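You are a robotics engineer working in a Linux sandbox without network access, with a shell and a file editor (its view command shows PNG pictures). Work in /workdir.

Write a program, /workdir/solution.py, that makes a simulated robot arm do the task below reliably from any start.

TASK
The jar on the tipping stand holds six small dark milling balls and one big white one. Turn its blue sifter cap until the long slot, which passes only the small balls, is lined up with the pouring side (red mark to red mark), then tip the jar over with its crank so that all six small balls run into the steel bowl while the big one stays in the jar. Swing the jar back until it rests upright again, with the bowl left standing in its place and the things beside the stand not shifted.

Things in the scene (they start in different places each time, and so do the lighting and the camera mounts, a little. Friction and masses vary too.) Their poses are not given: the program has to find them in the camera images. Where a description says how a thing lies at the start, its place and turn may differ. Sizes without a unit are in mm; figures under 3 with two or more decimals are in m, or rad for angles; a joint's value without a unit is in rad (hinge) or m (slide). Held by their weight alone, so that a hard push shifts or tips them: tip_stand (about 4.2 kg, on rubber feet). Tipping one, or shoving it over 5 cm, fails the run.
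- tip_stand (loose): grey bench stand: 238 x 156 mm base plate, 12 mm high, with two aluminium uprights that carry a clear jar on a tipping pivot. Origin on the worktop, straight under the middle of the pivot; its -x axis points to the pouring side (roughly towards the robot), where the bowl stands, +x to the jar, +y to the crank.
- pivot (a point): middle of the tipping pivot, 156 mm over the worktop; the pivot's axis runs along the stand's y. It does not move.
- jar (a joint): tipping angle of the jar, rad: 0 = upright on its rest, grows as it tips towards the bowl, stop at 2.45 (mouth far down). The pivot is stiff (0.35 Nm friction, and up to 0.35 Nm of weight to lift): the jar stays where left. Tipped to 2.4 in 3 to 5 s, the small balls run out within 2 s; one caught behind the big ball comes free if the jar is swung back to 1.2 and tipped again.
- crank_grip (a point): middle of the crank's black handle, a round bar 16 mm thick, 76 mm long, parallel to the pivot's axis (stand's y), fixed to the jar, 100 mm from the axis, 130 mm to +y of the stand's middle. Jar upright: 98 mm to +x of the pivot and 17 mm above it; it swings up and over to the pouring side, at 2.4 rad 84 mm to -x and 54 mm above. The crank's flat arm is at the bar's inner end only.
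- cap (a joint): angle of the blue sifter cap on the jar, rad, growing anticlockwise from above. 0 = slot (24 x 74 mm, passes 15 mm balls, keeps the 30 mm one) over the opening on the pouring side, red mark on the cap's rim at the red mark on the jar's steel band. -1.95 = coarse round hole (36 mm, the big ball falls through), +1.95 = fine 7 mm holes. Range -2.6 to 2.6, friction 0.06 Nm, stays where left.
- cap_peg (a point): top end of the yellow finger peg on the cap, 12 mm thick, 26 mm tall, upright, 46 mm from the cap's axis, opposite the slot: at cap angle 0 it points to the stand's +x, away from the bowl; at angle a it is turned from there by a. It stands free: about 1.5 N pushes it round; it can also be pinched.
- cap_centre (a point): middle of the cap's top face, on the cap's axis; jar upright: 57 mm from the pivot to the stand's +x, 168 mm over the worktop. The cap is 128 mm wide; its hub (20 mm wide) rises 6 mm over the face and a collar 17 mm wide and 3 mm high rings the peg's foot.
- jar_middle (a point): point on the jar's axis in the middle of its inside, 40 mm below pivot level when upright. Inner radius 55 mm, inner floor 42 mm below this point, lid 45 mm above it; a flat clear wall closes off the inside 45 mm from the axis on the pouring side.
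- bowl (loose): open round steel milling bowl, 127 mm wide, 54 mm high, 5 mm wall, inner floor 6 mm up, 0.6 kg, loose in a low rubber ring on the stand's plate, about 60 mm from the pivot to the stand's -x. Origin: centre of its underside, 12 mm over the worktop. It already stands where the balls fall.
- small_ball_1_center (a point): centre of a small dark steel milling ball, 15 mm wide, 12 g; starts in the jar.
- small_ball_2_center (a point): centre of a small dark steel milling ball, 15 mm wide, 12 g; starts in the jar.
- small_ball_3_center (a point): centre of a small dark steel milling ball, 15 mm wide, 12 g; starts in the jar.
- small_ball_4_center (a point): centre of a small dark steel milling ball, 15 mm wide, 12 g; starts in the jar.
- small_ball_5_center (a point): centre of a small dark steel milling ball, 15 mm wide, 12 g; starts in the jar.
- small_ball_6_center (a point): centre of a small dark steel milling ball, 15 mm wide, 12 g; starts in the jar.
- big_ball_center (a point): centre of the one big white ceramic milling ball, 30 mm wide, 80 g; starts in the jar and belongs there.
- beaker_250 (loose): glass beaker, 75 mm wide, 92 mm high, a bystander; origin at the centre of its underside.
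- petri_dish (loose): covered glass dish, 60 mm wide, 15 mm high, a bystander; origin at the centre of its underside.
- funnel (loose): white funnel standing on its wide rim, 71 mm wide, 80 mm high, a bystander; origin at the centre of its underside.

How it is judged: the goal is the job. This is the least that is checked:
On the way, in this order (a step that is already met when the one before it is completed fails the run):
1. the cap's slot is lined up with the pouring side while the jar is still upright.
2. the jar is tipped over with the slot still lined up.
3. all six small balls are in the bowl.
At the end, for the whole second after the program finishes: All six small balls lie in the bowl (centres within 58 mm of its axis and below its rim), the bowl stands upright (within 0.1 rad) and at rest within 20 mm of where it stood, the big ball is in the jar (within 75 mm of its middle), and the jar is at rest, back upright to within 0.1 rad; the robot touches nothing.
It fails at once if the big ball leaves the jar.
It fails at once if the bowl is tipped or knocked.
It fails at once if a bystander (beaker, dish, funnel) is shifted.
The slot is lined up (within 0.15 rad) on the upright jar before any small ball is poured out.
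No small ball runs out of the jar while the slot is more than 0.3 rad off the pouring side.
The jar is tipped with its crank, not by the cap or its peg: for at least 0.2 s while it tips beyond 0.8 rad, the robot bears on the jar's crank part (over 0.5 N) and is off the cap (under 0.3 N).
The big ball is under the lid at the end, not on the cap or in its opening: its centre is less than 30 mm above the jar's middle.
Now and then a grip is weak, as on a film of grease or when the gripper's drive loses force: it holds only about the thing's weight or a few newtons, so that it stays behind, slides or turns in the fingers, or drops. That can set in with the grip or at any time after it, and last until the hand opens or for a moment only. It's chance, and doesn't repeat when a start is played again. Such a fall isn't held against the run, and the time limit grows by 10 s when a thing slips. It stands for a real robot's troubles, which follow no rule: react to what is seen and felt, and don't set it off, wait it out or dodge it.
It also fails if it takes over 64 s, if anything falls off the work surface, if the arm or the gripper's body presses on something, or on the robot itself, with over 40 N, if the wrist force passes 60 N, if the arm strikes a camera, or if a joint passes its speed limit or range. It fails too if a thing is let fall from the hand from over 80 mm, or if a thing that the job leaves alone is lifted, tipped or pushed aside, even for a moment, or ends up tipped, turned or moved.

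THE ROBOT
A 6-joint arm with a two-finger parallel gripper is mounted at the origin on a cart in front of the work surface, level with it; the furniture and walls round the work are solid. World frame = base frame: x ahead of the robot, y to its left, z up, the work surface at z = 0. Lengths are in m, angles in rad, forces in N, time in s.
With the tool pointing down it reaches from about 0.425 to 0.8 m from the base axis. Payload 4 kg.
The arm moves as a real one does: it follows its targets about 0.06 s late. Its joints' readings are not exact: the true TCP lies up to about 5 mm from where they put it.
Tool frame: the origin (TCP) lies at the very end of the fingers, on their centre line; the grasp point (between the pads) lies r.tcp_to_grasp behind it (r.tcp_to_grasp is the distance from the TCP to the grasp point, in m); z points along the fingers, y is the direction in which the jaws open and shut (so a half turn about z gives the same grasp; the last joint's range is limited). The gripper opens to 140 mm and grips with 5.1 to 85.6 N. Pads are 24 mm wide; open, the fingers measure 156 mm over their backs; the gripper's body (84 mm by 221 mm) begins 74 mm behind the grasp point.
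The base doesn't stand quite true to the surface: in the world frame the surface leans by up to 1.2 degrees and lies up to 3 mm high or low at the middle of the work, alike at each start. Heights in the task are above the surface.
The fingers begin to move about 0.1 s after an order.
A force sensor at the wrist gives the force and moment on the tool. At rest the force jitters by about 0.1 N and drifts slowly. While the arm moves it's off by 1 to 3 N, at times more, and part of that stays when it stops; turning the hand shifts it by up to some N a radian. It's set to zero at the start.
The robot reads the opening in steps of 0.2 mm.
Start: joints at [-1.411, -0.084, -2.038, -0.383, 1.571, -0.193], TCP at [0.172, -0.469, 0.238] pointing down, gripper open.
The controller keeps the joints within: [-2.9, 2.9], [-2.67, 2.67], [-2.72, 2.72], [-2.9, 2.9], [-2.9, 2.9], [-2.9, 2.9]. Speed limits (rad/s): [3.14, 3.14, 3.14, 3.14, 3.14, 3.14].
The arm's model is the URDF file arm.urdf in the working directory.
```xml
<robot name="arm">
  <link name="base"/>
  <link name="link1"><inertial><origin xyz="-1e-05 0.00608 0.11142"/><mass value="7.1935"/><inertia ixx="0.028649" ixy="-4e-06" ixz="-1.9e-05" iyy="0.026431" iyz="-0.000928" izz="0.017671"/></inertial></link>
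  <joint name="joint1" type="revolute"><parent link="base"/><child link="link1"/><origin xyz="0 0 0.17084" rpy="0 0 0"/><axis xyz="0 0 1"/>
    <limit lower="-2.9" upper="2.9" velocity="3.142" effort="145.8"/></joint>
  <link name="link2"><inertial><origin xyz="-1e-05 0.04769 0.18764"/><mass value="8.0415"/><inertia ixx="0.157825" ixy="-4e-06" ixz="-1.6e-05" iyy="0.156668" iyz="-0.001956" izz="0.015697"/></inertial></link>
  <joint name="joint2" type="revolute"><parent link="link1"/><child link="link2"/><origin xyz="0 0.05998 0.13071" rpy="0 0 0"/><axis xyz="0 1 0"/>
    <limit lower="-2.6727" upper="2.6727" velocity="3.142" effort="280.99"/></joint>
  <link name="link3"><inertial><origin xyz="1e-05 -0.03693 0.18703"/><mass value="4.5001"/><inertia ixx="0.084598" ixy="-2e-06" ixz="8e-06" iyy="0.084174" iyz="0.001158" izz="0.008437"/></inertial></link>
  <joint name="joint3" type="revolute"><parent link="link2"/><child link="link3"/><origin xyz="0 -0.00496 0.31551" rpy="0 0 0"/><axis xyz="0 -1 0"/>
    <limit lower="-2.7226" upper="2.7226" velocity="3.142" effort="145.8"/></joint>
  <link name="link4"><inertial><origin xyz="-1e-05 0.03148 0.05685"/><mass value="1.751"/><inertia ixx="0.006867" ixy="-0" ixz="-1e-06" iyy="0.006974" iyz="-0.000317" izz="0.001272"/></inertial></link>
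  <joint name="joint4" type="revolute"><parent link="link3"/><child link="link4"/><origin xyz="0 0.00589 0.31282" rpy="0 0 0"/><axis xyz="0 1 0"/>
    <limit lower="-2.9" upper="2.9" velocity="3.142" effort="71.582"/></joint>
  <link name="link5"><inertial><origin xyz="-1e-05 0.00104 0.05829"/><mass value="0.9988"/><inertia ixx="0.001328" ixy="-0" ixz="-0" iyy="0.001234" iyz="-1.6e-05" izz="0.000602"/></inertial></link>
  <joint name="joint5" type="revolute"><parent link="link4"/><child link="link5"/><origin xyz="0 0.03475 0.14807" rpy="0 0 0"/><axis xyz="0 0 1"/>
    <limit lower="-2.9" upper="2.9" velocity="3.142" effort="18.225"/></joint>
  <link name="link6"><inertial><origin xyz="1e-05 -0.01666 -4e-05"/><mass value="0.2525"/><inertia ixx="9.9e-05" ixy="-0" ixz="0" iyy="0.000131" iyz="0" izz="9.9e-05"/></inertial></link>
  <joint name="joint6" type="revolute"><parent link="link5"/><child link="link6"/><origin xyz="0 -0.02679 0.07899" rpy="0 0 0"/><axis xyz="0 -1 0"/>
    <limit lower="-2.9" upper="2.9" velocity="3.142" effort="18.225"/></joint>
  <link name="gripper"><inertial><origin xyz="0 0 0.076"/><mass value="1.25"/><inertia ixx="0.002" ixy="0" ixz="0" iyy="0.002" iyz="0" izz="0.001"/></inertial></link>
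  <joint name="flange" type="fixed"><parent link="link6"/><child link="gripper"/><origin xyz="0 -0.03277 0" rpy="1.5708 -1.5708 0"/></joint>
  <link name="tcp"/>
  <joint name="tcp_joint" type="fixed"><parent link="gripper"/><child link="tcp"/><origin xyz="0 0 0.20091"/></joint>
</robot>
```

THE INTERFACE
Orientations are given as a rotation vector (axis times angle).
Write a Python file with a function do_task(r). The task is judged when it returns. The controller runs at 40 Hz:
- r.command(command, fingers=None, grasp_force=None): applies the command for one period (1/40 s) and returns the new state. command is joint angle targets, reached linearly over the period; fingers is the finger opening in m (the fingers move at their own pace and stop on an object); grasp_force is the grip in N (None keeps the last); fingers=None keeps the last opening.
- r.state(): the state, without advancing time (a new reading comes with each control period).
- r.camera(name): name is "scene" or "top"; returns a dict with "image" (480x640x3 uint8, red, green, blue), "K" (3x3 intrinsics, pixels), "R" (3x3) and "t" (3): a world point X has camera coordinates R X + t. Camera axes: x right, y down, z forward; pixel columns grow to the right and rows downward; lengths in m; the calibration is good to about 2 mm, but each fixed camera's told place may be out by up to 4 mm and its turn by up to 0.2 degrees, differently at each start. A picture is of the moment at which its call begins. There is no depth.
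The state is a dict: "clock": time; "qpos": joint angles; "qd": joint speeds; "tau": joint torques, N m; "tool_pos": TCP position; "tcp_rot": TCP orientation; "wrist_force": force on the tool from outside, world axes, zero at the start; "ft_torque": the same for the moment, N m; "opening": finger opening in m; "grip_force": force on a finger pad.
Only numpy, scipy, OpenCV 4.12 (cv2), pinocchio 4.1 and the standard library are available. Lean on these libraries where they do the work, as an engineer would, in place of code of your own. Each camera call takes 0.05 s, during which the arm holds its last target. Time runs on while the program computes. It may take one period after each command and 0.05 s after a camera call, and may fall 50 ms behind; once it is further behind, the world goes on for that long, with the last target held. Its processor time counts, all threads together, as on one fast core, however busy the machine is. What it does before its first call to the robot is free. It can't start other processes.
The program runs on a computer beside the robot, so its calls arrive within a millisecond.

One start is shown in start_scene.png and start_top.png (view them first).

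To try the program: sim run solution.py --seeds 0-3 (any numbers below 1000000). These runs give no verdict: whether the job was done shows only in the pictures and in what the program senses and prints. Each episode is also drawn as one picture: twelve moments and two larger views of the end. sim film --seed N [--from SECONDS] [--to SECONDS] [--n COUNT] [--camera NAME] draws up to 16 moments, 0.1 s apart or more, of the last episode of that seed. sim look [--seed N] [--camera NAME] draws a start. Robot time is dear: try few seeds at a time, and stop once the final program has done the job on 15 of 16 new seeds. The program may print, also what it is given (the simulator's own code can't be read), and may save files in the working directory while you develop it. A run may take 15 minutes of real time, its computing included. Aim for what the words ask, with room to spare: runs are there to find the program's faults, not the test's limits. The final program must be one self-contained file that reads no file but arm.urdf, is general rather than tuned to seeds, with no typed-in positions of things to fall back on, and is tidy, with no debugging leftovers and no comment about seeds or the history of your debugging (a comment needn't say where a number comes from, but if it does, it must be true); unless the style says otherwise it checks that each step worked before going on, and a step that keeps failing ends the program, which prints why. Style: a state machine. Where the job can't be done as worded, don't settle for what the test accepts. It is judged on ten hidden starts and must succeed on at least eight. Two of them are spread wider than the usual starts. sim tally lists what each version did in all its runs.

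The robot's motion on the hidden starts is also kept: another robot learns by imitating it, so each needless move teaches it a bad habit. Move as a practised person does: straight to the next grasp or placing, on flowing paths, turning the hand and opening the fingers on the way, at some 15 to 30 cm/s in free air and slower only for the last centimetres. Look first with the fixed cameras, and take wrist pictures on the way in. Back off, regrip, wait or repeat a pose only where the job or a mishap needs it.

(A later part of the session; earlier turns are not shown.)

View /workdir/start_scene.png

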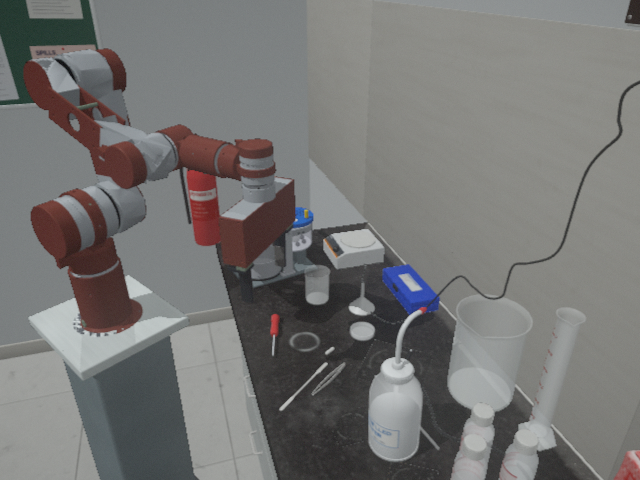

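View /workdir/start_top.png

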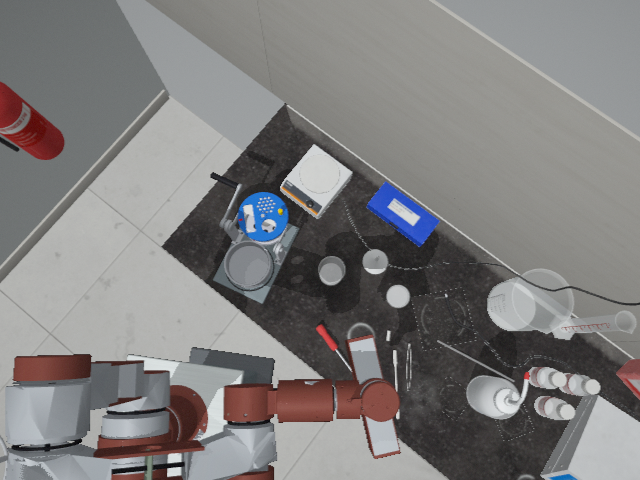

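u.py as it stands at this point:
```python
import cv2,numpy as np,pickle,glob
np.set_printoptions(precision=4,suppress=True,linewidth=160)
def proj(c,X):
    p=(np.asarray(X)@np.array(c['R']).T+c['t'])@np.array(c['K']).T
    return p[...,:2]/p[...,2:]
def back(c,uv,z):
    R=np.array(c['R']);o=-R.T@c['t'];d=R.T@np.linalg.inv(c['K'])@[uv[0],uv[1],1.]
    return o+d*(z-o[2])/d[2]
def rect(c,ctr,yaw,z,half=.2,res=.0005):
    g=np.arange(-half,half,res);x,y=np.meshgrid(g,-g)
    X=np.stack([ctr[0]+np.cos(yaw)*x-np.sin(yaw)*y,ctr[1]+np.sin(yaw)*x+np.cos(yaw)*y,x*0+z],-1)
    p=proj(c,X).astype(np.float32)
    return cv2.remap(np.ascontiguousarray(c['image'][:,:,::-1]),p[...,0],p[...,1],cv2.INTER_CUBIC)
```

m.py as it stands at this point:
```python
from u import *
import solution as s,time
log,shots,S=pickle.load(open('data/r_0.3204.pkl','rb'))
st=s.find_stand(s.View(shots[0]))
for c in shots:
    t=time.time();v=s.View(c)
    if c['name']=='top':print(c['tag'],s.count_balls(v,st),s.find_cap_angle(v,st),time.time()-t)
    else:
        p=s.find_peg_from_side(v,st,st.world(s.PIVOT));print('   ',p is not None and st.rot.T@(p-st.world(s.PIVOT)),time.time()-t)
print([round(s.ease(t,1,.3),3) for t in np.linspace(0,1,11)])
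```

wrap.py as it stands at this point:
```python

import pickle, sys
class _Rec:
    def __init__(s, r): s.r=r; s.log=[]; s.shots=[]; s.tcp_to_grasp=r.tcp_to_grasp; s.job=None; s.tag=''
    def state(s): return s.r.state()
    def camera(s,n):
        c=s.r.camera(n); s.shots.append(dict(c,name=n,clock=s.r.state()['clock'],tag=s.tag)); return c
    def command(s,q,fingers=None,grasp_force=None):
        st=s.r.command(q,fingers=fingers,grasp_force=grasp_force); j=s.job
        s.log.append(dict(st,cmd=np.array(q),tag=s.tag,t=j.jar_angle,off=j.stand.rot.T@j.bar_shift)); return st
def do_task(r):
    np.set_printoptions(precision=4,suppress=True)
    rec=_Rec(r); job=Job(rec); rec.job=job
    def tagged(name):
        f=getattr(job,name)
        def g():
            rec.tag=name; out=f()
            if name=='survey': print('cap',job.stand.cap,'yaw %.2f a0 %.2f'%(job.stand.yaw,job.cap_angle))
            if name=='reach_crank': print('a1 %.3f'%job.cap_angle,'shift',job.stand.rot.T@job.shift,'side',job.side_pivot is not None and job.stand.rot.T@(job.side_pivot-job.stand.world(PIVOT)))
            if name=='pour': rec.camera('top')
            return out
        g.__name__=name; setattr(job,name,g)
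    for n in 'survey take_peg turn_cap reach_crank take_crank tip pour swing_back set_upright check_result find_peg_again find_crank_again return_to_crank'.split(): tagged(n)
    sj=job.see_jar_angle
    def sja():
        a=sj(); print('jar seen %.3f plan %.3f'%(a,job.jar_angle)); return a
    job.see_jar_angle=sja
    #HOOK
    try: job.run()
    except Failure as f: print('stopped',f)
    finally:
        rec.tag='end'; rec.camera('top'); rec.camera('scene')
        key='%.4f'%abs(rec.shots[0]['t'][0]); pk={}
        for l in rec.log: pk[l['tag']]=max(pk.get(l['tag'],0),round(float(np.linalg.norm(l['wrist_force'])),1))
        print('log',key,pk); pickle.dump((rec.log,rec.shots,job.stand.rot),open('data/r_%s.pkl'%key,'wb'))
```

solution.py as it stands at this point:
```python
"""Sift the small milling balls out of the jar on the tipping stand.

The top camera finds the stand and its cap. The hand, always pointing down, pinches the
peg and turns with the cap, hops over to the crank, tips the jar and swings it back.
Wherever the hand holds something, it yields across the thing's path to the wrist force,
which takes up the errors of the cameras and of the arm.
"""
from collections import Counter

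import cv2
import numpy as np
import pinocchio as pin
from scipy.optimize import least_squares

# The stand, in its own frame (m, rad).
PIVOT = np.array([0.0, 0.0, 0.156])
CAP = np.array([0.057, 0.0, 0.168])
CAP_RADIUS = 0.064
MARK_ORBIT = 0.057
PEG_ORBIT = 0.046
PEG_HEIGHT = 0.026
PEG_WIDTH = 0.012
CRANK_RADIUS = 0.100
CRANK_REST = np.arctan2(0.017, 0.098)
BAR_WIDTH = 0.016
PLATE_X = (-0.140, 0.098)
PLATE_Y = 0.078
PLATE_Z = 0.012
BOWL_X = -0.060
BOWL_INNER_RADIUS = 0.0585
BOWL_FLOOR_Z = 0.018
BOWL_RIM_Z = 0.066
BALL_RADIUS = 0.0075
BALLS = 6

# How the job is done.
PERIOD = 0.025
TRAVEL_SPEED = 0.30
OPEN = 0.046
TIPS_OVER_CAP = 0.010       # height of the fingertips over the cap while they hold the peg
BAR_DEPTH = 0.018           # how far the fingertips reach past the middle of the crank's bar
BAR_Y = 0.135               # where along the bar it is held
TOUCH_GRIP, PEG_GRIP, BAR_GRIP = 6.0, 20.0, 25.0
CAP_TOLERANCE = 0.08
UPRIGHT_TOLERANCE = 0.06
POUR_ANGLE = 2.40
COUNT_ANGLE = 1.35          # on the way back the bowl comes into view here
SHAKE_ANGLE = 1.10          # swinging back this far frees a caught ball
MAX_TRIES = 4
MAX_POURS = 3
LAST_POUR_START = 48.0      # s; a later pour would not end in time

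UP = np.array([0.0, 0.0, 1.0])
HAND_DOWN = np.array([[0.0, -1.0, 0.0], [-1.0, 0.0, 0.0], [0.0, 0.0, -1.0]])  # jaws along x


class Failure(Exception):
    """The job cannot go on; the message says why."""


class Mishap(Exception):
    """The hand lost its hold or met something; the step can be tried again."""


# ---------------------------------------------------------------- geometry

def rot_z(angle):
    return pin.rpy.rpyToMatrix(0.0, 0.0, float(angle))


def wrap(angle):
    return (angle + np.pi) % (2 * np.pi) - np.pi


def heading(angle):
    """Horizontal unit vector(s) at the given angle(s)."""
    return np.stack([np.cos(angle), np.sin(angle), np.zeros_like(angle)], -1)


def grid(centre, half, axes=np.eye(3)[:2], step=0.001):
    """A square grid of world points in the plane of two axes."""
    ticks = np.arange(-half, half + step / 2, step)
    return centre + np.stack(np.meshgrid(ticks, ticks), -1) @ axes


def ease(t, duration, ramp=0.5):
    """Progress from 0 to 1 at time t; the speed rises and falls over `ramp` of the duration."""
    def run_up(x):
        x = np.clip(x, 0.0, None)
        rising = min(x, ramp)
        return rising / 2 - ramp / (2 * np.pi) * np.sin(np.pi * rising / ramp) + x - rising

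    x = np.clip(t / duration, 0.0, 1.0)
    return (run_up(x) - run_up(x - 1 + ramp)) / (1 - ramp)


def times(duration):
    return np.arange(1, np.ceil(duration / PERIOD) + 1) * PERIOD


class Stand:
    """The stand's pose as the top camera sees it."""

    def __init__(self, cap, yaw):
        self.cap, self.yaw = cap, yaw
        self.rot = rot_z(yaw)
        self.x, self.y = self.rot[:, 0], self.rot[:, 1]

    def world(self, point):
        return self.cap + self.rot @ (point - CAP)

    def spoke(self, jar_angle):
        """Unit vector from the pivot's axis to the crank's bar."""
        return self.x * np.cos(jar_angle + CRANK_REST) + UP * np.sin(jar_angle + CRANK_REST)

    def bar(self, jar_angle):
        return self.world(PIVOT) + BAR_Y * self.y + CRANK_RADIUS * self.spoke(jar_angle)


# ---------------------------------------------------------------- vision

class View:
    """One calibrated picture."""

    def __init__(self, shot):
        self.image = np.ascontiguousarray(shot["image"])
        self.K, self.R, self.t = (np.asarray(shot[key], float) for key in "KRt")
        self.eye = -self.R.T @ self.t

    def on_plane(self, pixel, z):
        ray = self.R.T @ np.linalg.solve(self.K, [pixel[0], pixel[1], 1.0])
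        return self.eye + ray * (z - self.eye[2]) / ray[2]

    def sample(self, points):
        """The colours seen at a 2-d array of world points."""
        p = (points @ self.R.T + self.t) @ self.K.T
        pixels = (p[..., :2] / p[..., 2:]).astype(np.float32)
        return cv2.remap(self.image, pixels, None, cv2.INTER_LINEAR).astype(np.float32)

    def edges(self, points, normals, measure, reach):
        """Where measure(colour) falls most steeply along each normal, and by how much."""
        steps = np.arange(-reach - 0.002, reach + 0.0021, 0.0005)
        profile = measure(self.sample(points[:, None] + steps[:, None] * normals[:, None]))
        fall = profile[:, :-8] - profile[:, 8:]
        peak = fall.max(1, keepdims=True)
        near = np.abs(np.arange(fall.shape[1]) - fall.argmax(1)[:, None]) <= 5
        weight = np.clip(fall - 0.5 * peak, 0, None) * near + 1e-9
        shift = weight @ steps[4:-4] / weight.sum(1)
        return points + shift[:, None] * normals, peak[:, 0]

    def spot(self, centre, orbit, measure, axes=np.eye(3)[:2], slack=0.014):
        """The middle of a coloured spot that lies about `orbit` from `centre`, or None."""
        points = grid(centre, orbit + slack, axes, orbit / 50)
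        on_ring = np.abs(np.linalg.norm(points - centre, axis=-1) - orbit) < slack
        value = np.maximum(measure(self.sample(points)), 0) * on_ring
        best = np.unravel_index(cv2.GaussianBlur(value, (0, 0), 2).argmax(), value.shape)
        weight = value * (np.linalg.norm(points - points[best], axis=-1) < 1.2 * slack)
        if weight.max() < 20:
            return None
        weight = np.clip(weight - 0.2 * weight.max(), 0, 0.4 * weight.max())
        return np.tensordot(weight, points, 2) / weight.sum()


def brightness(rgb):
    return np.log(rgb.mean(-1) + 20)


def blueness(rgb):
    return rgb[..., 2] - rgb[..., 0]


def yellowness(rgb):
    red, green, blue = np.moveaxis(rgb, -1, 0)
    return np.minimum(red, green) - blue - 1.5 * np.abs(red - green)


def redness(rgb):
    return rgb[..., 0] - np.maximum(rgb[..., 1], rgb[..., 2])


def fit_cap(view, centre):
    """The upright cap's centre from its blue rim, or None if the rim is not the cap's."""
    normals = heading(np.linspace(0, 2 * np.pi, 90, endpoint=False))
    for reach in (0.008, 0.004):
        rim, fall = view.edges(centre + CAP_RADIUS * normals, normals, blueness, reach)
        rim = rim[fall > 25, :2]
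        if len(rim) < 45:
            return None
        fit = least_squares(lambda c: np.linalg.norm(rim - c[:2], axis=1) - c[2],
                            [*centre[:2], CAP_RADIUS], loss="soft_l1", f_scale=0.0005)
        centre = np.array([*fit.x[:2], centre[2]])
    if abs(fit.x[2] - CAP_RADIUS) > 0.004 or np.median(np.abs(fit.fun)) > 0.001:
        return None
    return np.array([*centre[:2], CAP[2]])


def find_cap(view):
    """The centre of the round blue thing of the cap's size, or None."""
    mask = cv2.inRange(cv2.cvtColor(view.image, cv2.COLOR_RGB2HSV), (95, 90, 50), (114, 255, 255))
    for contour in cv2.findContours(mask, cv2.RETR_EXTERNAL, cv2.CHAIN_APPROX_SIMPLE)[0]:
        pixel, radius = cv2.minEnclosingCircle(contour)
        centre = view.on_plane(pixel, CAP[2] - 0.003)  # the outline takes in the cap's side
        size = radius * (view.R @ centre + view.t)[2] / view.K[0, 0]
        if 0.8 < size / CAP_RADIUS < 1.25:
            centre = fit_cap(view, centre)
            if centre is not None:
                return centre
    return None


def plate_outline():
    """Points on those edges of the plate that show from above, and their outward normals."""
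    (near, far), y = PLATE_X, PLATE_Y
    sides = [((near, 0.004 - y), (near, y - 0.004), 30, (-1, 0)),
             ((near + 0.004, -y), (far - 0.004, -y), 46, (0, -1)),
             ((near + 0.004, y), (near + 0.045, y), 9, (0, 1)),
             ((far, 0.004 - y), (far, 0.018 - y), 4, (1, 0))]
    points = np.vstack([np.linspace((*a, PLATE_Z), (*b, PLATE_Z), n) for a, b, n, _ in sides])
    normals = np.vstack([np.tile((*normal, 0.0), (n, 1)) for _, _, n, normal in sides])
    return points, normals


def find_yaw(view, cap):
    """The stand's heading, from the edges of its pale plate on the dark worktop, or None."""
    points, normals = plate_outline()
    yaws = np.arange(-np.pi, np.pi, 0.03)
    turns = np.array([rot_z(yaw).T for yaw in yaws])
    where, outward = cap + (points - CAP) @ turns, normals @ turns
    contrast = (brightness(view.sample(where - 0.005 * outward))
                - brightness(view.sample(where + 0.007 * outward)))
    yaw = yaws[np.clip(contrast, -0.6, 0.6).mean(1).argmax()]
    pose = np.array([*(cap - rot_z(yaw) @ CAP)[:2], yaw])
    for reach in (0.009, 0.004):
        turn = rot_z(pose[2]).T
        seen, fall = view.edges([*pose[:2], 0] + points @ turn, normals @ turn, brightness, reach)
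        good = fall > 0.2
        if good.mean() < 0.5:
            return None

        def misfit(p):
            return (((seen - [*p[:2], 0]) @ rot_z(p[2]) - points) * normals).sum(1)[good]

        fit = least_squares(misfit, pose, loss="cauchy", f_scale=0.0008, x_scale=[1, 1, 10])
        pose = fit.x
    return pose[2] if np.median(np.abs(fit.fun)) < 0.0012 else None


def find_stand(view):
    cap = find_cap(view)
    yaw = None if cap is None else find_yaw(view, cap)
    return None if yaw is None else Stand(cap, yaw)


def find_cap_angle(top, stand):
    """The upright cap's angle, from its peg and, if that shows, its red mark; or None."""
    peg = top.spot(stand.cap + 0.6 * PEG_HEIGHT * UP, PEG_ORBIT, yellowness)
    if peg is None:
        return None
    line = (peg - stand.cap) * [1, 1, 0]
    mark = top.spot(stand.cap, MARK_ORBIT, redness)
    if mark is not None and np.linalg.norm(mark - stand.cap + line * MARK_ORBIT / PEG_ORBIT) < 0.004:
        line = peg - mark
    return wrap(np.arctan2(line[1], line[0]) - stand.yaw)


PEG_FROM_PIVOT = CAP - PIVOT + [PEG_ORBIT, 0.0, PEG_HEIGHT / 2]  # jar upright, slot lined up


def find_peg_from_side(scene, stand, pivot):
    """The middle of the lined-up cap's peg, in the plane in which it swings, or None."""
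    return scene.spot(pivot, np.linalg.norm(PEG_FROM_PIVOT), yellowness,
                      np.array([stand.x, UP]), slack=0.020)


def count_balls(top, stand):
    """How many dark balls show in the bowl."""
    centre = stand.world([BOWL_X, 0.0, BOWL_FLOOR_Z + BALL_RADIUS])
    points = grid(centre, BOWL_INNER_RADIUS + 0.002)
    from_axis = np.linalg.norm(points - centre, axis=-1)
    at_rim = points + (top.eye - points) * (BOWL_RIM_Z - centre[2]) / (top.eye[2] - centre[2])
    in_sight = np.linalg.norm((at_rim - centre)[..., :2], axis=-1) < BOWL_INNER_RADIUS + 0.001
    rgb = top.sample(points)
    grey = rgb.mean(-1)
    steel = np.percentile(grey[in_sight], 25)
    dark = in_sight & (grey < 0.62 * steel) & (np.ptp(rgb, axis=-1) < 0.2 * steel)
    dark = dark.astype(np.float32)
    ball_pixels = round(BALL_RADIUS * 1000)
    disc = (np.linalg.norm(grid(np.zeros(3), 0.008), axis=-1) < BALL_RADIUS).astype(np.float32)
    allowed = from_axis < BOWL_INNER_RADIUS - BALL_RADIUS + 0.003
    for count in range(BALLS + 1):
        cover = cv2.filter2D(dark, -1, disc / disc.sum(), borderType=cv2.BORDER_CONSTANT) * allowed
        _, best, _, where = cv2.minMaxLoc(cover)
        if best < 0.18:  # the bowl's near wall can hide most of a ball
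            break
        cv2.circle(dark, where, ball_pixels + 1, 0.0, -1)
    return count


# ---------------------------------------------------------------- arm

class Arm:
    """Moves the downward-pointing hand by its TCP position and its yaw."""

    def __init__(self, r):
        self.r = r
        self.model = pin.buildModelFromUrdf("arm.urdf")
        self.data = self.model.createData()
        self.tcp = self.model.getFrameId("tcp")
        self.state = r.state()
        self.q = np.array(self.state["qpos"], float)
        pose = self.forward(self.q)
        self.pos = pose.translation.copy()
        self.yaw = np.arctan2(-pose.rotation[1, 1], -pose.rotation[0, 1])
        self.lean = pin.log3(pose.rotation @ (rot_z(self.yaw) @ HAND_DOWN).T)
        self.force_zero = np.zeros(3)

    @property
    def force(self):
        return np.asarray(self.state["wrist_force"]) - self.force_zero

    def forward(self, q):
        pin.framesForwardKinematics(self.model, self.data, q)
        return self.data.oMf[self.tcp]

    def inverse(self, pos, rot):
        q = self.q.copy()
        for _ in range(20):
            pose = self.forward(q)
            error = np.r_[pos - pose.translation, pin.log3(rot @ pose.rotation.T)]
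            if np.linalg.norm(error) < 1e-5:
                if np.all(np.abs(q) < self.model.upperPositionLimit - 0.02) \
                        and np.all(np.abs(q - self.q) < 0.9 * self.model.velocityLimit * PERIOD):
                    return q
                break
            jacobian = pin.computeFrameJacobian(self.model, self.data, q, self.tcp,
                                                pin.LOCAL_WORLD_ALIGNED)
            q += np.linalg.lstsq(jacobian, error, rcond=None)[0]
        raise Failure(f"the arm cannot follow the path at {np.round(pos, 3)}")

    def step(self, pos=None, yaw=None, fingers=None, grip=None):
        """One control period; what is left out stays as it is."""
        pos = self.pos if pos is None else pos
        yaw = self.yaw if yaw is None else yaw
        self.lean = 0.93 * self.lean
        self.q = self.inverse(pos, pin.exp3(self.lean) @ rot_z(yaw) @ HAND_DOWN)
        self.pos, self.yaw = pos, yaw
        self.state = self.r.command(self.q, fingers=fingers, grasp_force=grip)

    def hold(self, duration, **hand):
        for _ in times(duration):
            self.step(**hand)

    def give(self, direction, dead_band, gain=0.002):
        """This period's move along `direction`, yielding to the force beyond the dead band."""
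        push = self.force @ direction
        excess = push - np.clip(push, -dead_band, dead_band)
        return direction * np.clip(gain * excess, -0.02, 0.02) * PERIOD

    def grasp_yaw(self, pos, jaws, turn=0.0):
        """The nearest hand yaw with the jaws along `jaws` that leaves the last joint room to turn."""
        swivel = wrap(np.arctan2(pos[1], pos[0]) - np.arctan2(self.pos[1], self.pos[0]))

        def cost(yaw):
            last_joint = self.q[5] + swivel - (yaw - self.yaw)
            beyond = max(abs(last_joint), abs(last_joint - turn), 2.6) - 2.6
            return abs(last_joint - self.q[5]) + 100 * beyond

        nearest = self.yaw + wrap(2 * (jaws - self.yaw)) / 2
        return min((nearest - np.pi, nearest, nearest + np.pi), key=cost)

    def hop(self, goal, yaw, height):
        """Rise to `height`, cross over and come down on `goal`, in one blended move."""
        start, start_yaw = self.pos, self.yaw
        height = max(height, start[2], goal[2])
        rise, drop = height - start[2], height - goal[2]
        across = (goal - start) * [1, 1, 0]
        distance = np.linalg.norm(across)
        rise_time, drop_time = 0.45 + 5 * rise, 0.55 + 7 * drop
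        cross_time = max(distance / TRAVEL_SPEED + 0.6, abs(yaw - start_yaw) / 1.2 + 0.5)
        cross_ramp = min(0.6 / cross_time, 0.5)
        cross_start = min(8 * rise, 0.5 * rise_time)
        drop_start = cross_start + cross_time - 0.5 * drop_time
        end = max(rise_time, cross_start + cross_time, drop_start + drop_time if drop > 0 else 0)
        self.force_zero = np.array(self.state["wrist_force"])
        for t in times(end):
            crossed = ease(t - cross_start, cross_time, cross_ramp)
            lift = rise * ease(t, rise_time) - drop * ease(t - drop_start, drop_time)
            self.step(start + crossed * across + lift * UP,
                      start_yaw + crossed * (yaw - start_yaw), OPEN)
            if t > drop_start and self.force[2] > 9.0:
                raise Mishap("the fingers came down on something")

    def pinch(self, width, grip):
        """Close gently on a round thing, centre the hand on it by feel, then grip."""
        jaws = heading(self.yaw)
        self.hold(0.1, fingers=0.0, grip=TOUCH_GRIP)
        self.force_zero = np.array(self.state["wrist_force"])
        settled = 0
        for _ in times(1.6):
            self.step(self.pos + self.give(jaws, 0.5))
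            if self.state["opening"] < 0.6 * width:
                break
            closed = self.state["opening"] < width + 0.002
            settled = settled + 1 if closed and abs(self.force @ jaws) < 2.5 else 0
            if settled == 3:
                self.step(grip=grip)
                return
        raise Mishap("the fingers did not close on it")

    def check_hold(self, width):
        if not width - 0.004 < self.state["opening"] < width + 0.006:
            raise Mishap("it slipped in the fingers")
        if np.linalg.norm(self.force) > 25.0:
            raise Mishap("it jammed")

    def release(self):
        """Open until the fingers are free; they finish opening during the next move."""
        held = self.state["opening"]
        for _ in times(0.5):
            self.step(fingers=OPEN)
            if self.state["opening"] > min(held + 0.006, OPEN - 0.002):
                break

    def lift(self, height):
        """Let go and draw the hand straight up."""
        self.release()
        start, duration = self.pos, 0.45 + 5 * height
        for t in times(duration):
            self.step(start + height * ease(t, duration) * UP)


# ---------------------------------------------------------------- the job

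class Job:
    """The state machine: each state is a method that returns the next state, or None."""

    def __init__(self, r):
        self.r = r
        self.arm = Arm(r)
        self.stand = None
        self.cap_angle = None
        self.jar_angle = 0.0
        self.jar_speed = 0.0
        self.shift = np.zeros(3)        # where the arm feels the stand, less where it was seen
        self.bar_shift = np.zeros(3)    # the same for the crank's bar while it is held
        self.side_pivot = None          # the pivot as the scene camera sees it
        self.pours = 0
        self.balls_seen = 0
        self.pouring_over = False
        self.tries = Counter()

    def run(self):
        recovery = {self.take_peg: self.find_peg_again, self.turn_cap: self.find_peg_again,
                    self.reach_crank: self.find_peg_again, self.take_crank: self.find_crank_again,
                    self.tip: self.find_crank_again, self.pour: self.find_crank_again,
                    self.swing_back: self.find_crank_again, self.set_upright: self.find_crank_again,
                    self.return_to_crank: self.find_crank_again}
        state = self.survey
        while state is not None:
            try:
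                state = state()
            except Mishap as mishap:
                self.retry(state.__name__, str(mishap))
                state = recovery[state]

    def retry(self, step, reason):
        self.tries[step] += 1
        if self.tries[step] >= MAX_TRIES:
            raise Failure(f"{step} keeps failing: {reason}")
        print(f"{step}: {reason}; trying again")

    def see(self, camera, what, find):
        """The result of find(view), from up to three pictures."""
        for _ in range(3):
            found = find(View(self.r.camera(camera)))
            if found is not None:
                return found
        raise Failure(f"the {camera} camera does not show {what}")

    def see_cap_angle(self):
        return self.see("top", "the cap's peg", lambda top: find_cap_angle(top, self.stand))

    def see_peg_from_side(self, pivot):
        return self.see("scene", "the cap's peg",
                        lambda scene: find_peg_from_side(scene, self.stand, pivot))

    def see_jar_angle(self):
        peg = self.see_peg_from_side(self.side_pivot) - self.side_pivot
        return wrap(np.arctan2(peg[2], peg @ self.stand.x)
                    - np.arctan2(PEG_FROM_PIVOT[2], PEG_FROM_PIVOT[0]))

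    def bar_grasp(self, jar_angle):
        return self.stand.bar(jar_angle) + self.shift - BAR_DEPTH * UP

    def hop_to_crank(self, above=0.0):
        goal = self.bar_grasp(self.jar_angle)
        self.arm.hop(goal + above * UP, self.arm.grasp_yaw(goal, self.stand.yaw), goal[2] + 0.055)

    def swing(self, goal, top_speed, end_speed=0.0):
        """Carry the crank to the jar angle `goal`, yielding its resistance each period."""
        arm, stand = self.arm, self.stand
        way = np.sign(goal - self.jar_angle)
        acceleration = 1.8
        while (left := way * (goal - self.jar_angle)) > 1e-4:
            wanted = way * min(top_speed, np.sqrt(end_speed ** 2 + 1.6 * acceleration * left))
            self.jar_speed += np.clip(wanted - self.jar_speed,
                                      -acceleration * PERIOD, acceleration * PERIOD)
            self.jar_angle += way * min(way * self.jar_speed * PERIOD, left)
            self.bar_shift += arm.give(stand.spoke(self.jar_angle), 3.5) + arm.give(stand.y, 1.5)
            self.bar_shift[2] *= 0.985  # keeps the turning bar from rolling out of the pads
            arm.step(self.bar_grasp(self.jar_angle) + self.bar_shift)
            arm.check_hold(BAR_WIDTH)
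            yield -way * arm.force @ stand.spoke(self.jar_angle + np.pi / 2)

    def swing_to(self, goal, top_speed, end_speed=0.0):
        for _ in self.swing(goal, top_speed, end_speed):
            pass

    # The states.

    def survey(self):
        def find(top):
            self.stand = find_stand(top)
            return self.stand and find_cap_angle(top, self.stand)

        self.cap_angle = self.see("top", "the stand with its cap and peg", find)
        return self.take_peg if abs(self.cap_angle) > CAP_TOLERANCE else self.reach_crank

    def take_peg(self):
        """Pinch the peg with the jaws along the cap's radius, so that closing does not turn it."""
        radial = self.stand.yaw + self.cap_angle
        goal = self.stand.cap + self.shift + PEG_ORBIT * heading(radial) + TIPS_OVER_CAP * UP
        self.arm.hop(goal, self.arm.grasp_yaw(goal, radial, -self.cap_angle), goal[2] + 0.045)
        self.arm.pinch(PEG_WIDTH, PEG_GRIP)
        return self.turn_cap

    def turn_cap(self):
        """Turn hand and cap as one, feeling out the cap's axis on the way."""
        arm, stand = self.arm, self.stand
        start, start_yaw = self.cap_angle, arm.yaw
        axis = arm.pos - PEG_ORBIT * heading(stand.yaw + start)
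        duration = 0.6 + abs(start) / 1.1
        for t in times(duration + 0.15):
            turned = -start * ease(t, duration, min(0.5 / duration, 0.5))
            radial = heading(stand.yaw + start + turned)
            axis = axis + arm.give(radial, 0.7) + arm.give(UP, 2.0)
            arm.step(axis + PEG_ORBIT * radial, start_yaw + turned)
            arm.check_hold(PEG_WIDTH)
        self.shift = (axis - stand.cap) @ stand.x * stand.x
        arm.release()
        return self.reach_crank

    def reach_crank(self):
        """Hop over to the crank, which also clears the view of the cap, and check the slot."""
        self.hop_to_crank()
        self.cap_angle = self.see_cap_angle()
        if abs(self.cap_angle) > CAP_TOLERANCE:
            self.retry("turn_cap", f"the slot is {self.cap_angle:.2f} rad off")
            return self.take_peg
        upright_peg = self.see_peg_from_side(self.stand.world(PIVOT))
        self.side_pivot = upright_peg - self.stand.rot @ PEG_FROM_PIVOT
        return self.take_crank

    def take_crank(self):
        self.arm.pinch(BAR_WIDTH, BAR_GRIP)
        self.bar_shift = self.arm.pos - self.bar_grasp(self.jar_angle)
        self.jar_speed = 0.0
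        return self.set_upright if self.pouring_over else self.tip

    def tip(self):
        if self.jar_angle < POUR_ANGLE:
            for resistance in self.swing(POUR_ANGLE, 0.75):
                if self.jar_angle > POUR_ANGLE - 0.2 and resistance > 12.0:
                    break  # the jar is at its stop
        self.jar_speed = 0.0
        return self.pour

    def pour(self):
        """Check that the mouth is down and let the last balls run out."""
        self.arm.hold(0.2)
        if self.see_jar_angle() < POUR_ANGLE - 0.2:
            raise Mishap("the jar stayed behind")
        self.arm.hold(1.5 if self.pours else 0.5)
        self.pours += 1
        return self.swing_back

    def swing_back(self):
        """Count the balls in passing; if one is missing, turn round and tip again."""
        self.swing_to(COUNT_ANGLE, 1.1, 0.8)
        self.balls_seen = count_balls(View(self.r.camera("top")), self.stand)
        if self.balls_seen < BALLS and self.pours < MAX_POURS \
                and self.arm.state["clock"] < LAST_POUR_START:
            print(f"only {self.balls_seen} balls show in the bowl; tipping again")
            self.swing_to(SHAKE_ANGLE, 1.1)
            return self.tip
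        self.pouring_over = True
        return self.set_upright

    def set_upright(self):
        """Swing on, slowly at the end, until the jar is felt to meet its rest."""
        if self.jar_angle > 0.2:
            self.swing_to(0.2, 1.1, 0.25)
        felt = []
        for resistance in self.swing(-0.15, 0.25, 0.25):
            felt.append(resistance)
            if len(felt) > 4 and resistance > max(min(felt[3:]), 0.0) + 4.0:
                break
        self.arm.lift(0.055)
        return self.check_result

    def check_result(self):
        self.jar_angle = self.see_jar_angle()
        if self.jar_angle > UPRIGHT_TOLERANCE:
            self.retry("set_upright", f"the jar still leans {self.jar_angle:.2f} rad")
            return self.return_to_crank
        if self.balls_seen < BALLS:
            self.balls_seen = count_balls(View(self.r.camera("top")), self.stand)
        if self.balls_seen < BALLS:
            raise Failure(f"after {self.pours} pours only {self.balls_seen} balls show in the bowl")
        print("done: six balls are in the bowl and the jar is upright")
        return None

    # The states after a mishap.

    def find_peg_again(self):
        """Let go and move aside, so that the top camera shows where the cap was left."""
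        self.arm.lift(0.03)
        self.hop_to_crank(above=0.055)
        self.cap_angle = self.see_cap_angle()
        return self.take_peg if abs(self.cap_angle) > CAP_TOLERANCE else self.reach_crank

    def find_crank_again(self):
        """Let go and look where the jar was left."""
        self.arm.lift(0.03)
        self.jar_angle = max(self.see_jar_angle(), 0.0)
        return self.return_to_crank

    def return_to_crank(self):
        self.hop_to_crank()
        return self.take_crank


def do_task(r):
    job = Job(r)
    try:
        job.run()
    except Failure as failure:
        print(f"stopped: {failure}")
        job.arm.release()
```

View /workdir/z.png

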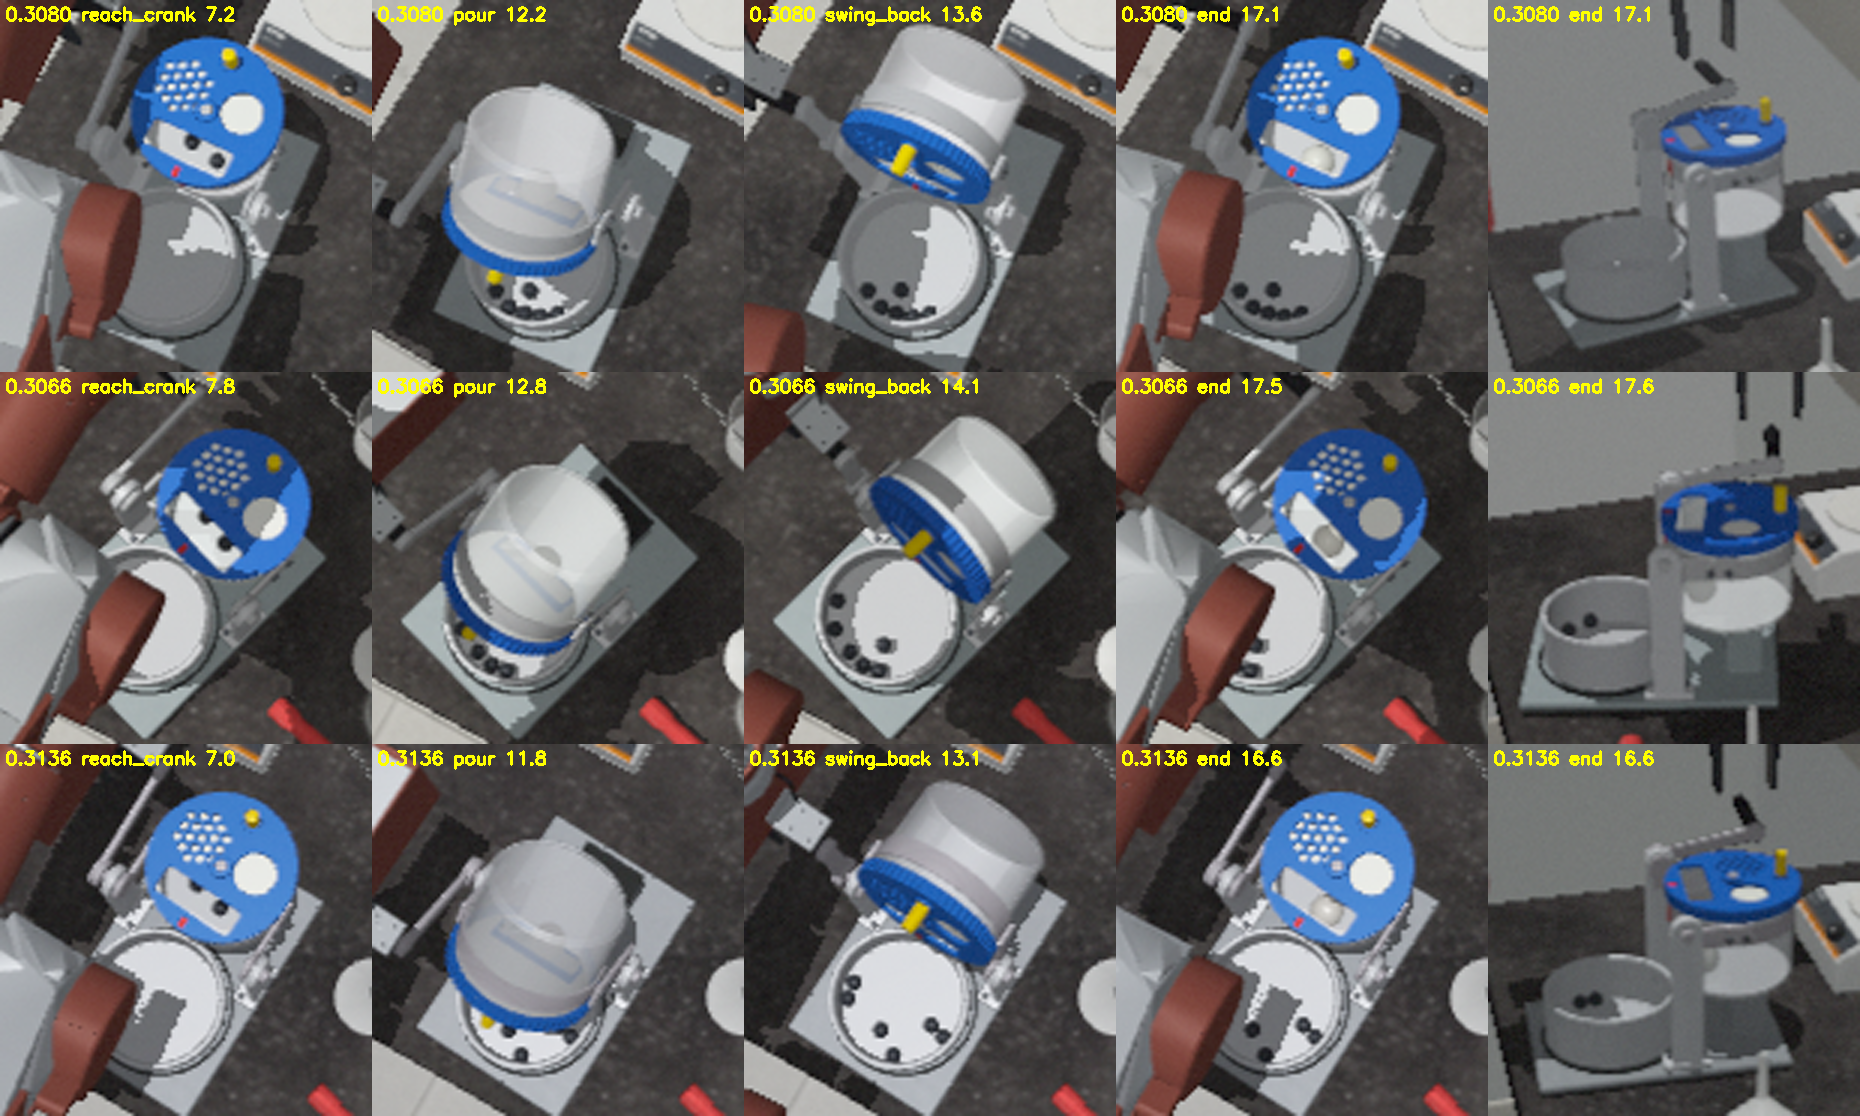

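```bash
cd /workdir; python3 - <<'E'
s=open('solution.py').read()
def rep(a,b):
    global s
    assert s.count(a)==1,a
    s=s.replace(a,b)
def between(a,b,new):
    global s
    i=s.index(a);j=s.index(b,i);s=s[:i]+new+s[j:]
rep("TIPS_OVER_CAP = 0.010 ","TIPS_OVER_CAP = 0.013 ")
rep("BAR_DEPTH = 0.018 ","BAR_DEPTH = 0.015 ")
rep("CAP_TOLERANCE = 0.08\n","CAP_LEAD = 0.03             # the cap's friction makes the arm trail by about this angle\nCAP_TOLERANCE = 0.08\n")
rep("POUR_ANGLE = 2.40","POUR_ANGLE = 2.39")
rep("PEG_WIDTH = 0.012\n","PEG_WIDTH = 0.012\nPEG_MIDDLE = CAP + [PEG_ORBIT, 0.0, PEG_HEIGHT / 2]  # jar upright, slot lined up\n")
between("PEG_FROM_PIVOT = ","def count_balls",'''def find_side_offset(scene, stand):
    """How far from its expected place the scene camera sees the lined-up cap's peg, or None."""
    expected = stand.world(PEG_MIDDLE)
    peg = scene.spot(expected, 0.0, yellowness, np.array([stand.x, UP]), slack=0.025)
    return None if peg is None else peg - expected


def find_jar_angle(scene, stand, offset):
    """The jar's angle, from the lower edge of the cap's blue rim and from the peg; or None."""
    angles = np.arange(-0.2, 2.6, 0.01)
    turns = np.array([(stand.rot @ pin.rpy.rpyToMatrix(0.0, -a, 0.0)).T for a in angles])

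    def along_swing(measure, points):
        swung = stand.world(PIVOT) + offset + (points - PIVOT) @ turns
        return np.clip(measure(scene.sample(swung)) / 60, 0, 1).mean(1)

    rim = CAP + CAP_RADIUS * heading(np.linspace(-2.0, -0.5, 16))
    rim_score = along_swing(blueness, rim - 0.002 * UP) - along_swing(blueness, rim - 0.013 * UP)
    peg_score = along_swing(yellowness, PEG_MIDDLE + np.outer(np.linspace(-0.013, 0.013, 9), UP))
    score = rim_score + peg_score
    if score.max() < 0.4:
        return None
    weight = np.clip(score - 0.8 * score.max(), 0, None)
    return weight @ angles / weight.sum()


''')
rep("points = grid(centre, orbit + slack, axes, orbit / 50)","points = grid(centre, orbit + slack, axes)")
between("    def see_peg_from_side","    def bar_grasp",'''    def see_jar_angle(self):
        return self.see("scene", "the jar's cap",
                        lambda scene: find_jar_angle(scene, self.stand, self.side_offset))

''')
rep("self.side_pivot = None          # the pivot as the scene camera sees it","self.side_offset = None         # the same for where the scene camera sees the stand")
rep('''        upright_peg = self.see_peg_from_side(self.stand.world(PIVOT))
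        self.side_pivot = upright_peg - self.stand.rot @ PEG_FROM_PIVOT
''','''        self.side_offset = self.see("scene", "the cap's peg",
                                    lambda scene: find_side_offset(scene, self.stand))
''')
open('solution.py','w').write(s)
E
cat > m.py <<'E'
from u import *
import solution as s,time
for f in sorted(glob.glob('data/r_*')):
  log,shots,S=pickle.load(open(f,'rb'))
  st=s.find_stand(s.View(shots[0]));sc=[c for c in shots if c['name']=='scene' and c['tag']!='pinch']
  off=s.find_side_offset(s.View(sc[0]),st);print(f,st.rot.T@off)
  y=s.yellowness
  for c in sc:
    t=time.time();a=s.find_jar_angle(s.View(c),st,off);t=time.time()-t
    s.yellowness=lambda x:x[...,0]*0;b=s.find_jar_angle(s.View(c),st,off);s.yellowness=y
    print('  ',c['tag'],a,b,round(t,3))
E
python3 m.py
cat solution.py > probe.py; cat >> probe.py <<'E'
def do_task(r):
    j=Job(r); j.survey(); a=j.arm; rad=j.stand.yaw+j.cap_angle
    g=j.stand.cap+PEG_ORBIT*heading(rad)+0.014*UP
    a.hop(g,a.grasp_yaw(g,rad),g[2]+.045); a.hold(.2); a.force_zero=np.array(a.state['wrist_force'])
    while a.force[2]<2 and a.pos[2]>0.155: a.step(a.pos-0.00025*UP)
    print('cap face felt at',a.state['tool_pos'][2]); a.lift(.02)
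E
sim run probe.py --seeds 1,2,4
```

```text
data/r_0.3066.pkl [-0.006  -0.      0.0018]
   reach_crank -0.04177621545440063 -0.05694484384274267 0.002
   pour 2.3107114787032494 2.2931743987680497 0.002
   check_result -0.042127737899698696 -0.05779555568350323 0.002
   end -0.04244415547304295 -0.05752712755084578 0.002
data/r_0.3080.pkl [-0.0001 -0.      0.0059]
   reach_crank -0.052967043222051556 -0.07873275815861476 0.002
   pour 2.3639863407327084 2.347848551118009 0.002
   check_result -0.052567337615496014 -0.07863485253227225 0.002
   end -0.05241639038631444 -0.07770534114876886 0.002
data/r_0.3136.pkl [-0.0036  0.      0.0058]
   reach_crank -0.06402542288061572 -0.08645569596915223 0.002
   pour 2.334395679323177 2.3118502789010815 0.002
   check_result -0.06405992309325907 -0.08653371307330163 0.002
   end -0.06316570353883459 -0.08566730221318657 0.002
data/r_0.3204.pkl [0.006  0.     0.0063]
   go -0.06653567989466158 -0.08603540455393802 0.002
   pour 2.305814546977098 2.289306270127307 0.002
   pour 2.306379714059934 2.289197964612183 0.002
   pour 2.3057426539818793 2.2889776348050215 0.002
   pour 2.3057965639987845 2.2889299361288433 0.002
   back 1.1278241749177451 1.1120262435805182 0.002
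   release -0.07415007184398009 -0.09189346451277636 0.003
seed 1: ran (6.42 s)
  peaks (forces smoothed over 0.04 s; joint_speed as a share of its limit): {'wrist_N': 3.03, 'joint_speed': 0.21}
  printed:
    cap face felt at 0.1691704392960542
seed 2: ran (5.38 s)
  peaks (forces smoothed over 0.04 s; joint_speed as a share of its limit): {'wrist_N': 4.79, 'joint_speed': 0.29}
  printed:
    cap face felt at 0.1708860252590287
seed 4: ran (6.05 s)
  peaks (forces smoothed over 0.04 s; joint_speed as a share of its limit): {'wrist_N': 2.76, 'joint_speed': 0.2}
  printed:
    cap face felt at 0.16784797017328484
seed 1 drawn, picture: /workdir/pics/film_11_1.png
seed 2 drawn, picture: /workdir/pics/film_11_2.png
seed 4 drawn, picture: /workdir/pics/film_11_4.png
3 run
```

```bash
cd /workdir; python3 - <<'E'
s=open('solution.py').read()
def rep(a,b):
    global s
    assert s.count(a)==1,a
    s=s.replace(a,b)
def between(a,b,new):
    global s
    i=s.index(a);j=s.index(b,i);s=s[:i]+new+s[j:]
rep("rim - 0.002 * UP","rim - 0.007 * UP");rep("rim - 0.013 * UP","rim - 0.017 * UP")
rep("TIPS_OVER_CAP = 0.013 ","TIPS_OVER_CAP = 0.012 ")
between("    def hop(self","    def check_hold",'''    def hop(self, goal, yaw, height):
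        """Rise to `height`, cross over and come down on `goal`, in one blended move."""
        start, start_yaw = self.pos, self.yaw
        height = max(height, start[2], goal[2])
        rise, drop = height - start[2], height - goal[2]
        across = (goal - start) * [1, 1, 0]
        distance = np.linalg.norm(across)
        rise_time, drop_time = 0.45 + 5 * rise, 0.55 + 7 * drop
        ramp_time = min(0.2 + 4 * distance, 0.6)
        cross_time = max(distance / TRAVEL_SPEED, abs(yaw - start_yaw) / 1.2) + ramp_time
        cross_start = min(8 * rise, 0.5 * rise_time)
        drop_start = max(cross_start + cross_time - 0.5 * drop_time, cross_start)
        end = max(rise_time, cross_start + cross_time, drop_start + drop_time if drop > 0 else 0)
        for t in times(end):
            crossed = ease(t - cross_start, cross_time, min(ramp_time / cross_time, 0.5))
            lift = rise * ease(t, rise_time) - drop * ease(t - drop_start, drop_time)
            self.step(start + crossed * across + lift * UP,
                      start_yaw + crossed * (yaw - start_yaw), OPEN)
            if t > drop_start + 0.3 * drop_time and self.force[2] > 10.0:
                self.lift(0.02)
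                raise Mishap("the fingers came down on something")

    def pinch(self, width, grip):
        """Close gently on a round thing, centre the hand on it by feel, then grip."""
        jaws = heading(self.yaw)
        self.force_zero = np.array(self.state["wrist_force"])
        settled = 0
        for t in times(1.8):
            fingers = max(width + 0.016 - 0.07 * t, 0.0)
            self.step(self.pos + self.give(jaws, 1.0), fingers=fingers, grip=TOUCH_GRIP)
            if self.state["opening"] < 0.6 * width:
                break
            closed = self.state["opening"] < width + 0.002 and self.state["grip_force"] > 1.0
            settled = settled + 1 if closed and abs(self.force @ jaws) < 3.0 else 0
            if settled == 3:
                self.step(fingers=0.0, grip=grip)
                return
        raise Mishap("the fingers did not close on it")

''')
between("    def hop_to_crank","    def swing_to",'''    def hop_to_crank(self, above=0.0):
        goal = self.bar_grasp(self.jar_angle)
        astride = np.linalg.norm((goal - self.arm.pos)[:2]) < 0.010
        self.arm.hop(goal + above * UP, self.arm.grasp_yaw(goal, self.stand.yaw),
                     goal[2] + (0.0 if astride else 0.052))

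    def carry_crank(self):
        """One period with the bar in the hand, yielding across its path."""
        arm, stand = self.arm, self.stand
        self.bar_shift += arm.give(stand.spoke(self.jar_angle), 3.5) + arm.give(stand.y, 1.5)
        self.bar_shift[2] *= 0.985  # keeps the turning bar from rolling out of the pads
        arm.step(self.bar_grasp(self.jar_angle) + self.bar_shift)
        arm.check_hold(BAR_WIDTH)

    def swing(self, goal, top_speed, end_speed=0.0):
        """Carry the crank to the jar angle `goal`; generates its resistance in each period."""
        way = np.sign(goal - self.jar_angle)
        while (left := way * (goal - self.jar_angle)) > 1e-4:
            wanted = way * min(top_speed, np.sqrt(end_speed ** 2 + 1.6 * SWING_ACCELERATION * left))
            self.jar_speed += np.clip(wanted - self.jar_speed,
                                      -SWING_ACCELERATION * PERIOD, SWING_ACCELERATION * PERIOD)
            self.jar_angle += way * min(way * self.jar_speed * PERIOD, left)
            self.carry_crank()
            yield -way * self.arm.force @ self.stand.spoke(self.jar_angle + np.pi / 2)

''')
rep("MAX_TRIES = 4","TIP_SPEED, RETURN_SPEED, LANDING_SPEED = 0.75, 1.1, 0.2  # rad/s\nSWING_ACCELERATION = 1.8\nMAX_TRIES = 4")
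rep("POUR_ANGLE, 0.75)","POUR_ANGLE, TIP_SPEED)");rep("COUNT_ANGLE, 1.1,","COUNT_ANGLE, RETURN_SPEED,");rep("SHAKE_ANGLE, 1.1)","SHAKE_ANGLE, RETURN_SPEED)")
rep('''        duration = 0.6 + abs(start) / 1.1
        for t in times(duration + 0.15):
            turned = -start * ease(t, duration, min(0.5 / duration, 0.5))''','''        turn = -start - np.sign(start) * CAP_LEAD
        duration = 0.6 + abs(turn) / 1.1
        for t in times(duration + 0.05):
            turned = turn * ease(t, duration, min(0.5 / duration, 0.5))''')
between('''        self.arm.hold(0.2)
        if self.see_jar''',"        self.pours += 1",'''        for _ in times(1.8 if self.pours else 0.7):
            self.carry_crank()
        if self.see_jar_angle() < POUR_ANGLE - 0.2:
            raise Mishap("the jar stayed behind")
''')
rep('"""Check that the mouth is down and let the last balls run out."""','"""Let the last balls run out, and check that the mouth is down."""')
between("        if self.jar_angle > 0.2:","        self.arm.lift(0.055)",'''        if self.jar_angle > 0.08:
            self.swing_to(0.08, RETURN_SPEED, LANDING_SPEED)
        least = np.inf
        for period, resistance in enumerate(self.swing(-0.25, LANDING_SPEED, LANDING_SPEED)):
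            if period > 2 and resistance > max(least, 0.0) + 5.0 or resistance > 12.0:
                break
            least = min(least, resistance)
        self.arm.step(self.arm.pos + 0.001 * UP, fingers=OPEN)
''')
rep('''        self.arm.lift(0.03)
        self.hop_to_crank(above=0.055)''','''        self.arm.release()
        self.hop_to_crank(above=0.06)''')
rep('''        self.arm.lift(0.03)
        self.jar_angle''','''        self.arm.release()
        self.jar_angle''')
between("    def hold(self","    def give","")
rep('''    job = Job(r)
''','''    cv2.setNumThreads(1)
    job = Job(r)
''')
open('solution.py','w').write(s)
w=open('wrap.py').read()
w=w.replace("job.side_pivot is not None and job.stand.rot.T@(job.side_pivot-job.stand.world(PIVOT))","job.side_offset is not None and job.stand.rot.T@job.side_offset")
open('wrap.py','w').write(w)
E
python3 m.py; cat solution.py wrap.py > dev.py;  sim run dev.py --seeds 7,10,13,15
```

```text
data/r_0.3066.pkl [-0.006  -0.      0.0018]
   reach_crank -0.005293117465965266 -0.007912390593008231 0.003
   pour 2.353815499044063 2.3405693178693374 0.003
   check_result -0.005278717709257062 -0.00812423619520159 0.002
   end -0.0054304197143834705 -0.007870516687038745 0.003
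data/r_0.3080.pkl [-0.0001 -0.      0.0059]
   reach_crank -0.012599778567712251 -0.018793039323842783 0.002
   pour 2.4025118307142144 2.3966061564347125 0.002
   check_result -0.011819119556597073 -0.016731360903445538 0.002
   end -0.011518573555872524 -0.016092781750044798 0.002
data/r_0.3136.pkl [-0.0036  0.      0.0058]
   reach_crank -0.026878043686148764 -0.03063402397269103 0.002
   pour 2.370651831353639 2.3606262404179534 0.002
   check_result -0.026461249790142152 -0.030070753647534743 0.002
   end -0.026698631485686502 -0.030284117431731417 0.003
data/r_0.3204.pkl [0.006  0.     0.0063]
   go -0.019486470322440188 -0.028651163629972224 0.003
   pour 2.3446108973246607 2.3366349807867888 0.002
   pour 2.3447557977974998 2.336645476595492 0.002
   pour 2.3444625042331255 2.336454710201212 0.002
   pour 2.3442208878071202 2.3363951751183514 0.002
   back 1.1691291466123739 1.1625757176206422 0.002
   release -0.026929514946464467 -0.03778676861221641 0.003
seed 7: ran (29.55 s)
  peaks (forces smoothed over 0.04 s; joint_speed as a share of its limit): {'wrist_N': 17.86, 'joint_speed': 0.33}
  printed:
    cap [ 0.5259 -0.2079  0.168 ] yaw -1.12 a0 -1.62
    a1 -0.018 shift [-0.0022 -0.      0.    ] side [-0.0015 -0.      0.0057]
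    jar seen 2.328 plan 2.390
    only 0 balls show in the bowl; tipping again
    jar seen 2.295 plan 2.390
    only 0 balls show in the bowl; tipping again
    jar seen 2.288 plan 2.390
    jar seen -0.054 plan 0.060
    stopped after 3 pours only 0 balls show in the bowl
    log 0.3393 {'take_peg': 12.5, 'turn_cap': 3.5, 'reach_crank': 3.0, 'take_crank': 2.1, 'tip': 13.5, 'pour': 5.5, 'swing_back': 10.8, 'set_upright': 19.1}
seed 10: ran (29.55 s)
  peaks (forces smoothed over 0.04 s; joint_speed as a share of its limit): {'wrist_N': 16.91, 'joint_speed': 0.33}
  printed:
    cap [ 0.5179 -0.2143  0.168 ] yaw -1.02 a0 -1.61
    a1 -0.008 shift [-0.0015 -0.      0.    ] side [0.0005 0.     0.009 ]
    jar seen 2.334 plan 2.390
    only 0 balls show in the bowl; tipping again
    jar seen 2.299 plan 2.390
    only 0 balls show in the bowl; tipping again
    jar seen 2.304 plan 2.390
    jar seen -0.020 plan 0.055
    stopped after 3 pours only 0 balls show in the bowl
    log 0.3299 {'take_peg': 9.9, 'turn_cap': 3.1, 'reach_crank': 2.9, 'take_crank': 4.4, 'tip': 12.6, 'pour': 5.9, 'swing_back': 10.8, 'set_upright': 17.7}
seed 13: ran (19.17 s)
  peaks (forces smoothed over 0.04 s; joint_speed as a share of its limit): {'wrist_N': 14.13, 'joint_speed': 0.34}
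  printed:
    cap [ 0.5909 -0.1066  0.168 ] yaw -0.39 a0 -2.22
    a1 -0.028 shift [-0.0064 -0.      0.    ] side [-0.0014  0.      0.0063]
    jar seen 2.376 plan 2.390
    jar seen -0.017 plan -0.050
    done: six balls are in the bowl and the jar is upright
    log 0.3048 {'take_peg': 13.4, 'turn_cap': 4.1, 'reach_crank': 2.9, 'take_crank': 3.4, 'tip': 13.3, 'pour': 6.2, 'swing_back': 10.5, 'set_upright': 15.7}
seed 15: ran (29.5 s)
  peaks (forces smoothed over 0.04 s; joint_speed as a share of its limit): {'wrist_N': 17.31, 'joint_speed': 0.31}
  printed:
    cap [ 0.5637 -0.1381  0.168 ] yaw -0.80 a0 -1.19
    a1 0.010 shift [ 0.0001 -0.      0.    ] side [0.0062 0.     0.0078]
    jar seen 2.367 plan 2.390
    only 5 balls show in the bowl; tipping again
    jar seen 2.330 plan 2.390
    only 4 balls show in the bowl; tipping again
    jar seen 2.332 plan 2.390
    jar seen -0.043 plan 0.050
    stopped after 3 pours only 0 balls show in the bowl
    log 0.3433 {'take_peg': 7.9, 'turn_cap': 4.0, 'reach_crank': 2.7, 'take_crank': 5.4, 'tip': 12.2, 'pour': 5.7, 'swing_back': 10.5, 'set_upright': 19.0}
seed 7 drawn, picture: /workdir/pics/film_15_7.png
seed 10 drawn, picture: /workdir/pics/film_15_10.png
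seed 13 drawn, picture: /workdir/pics/film_15_13.png
seed 15 drawn, picture: /workdir/pics/film_15_15.png
4 run
```

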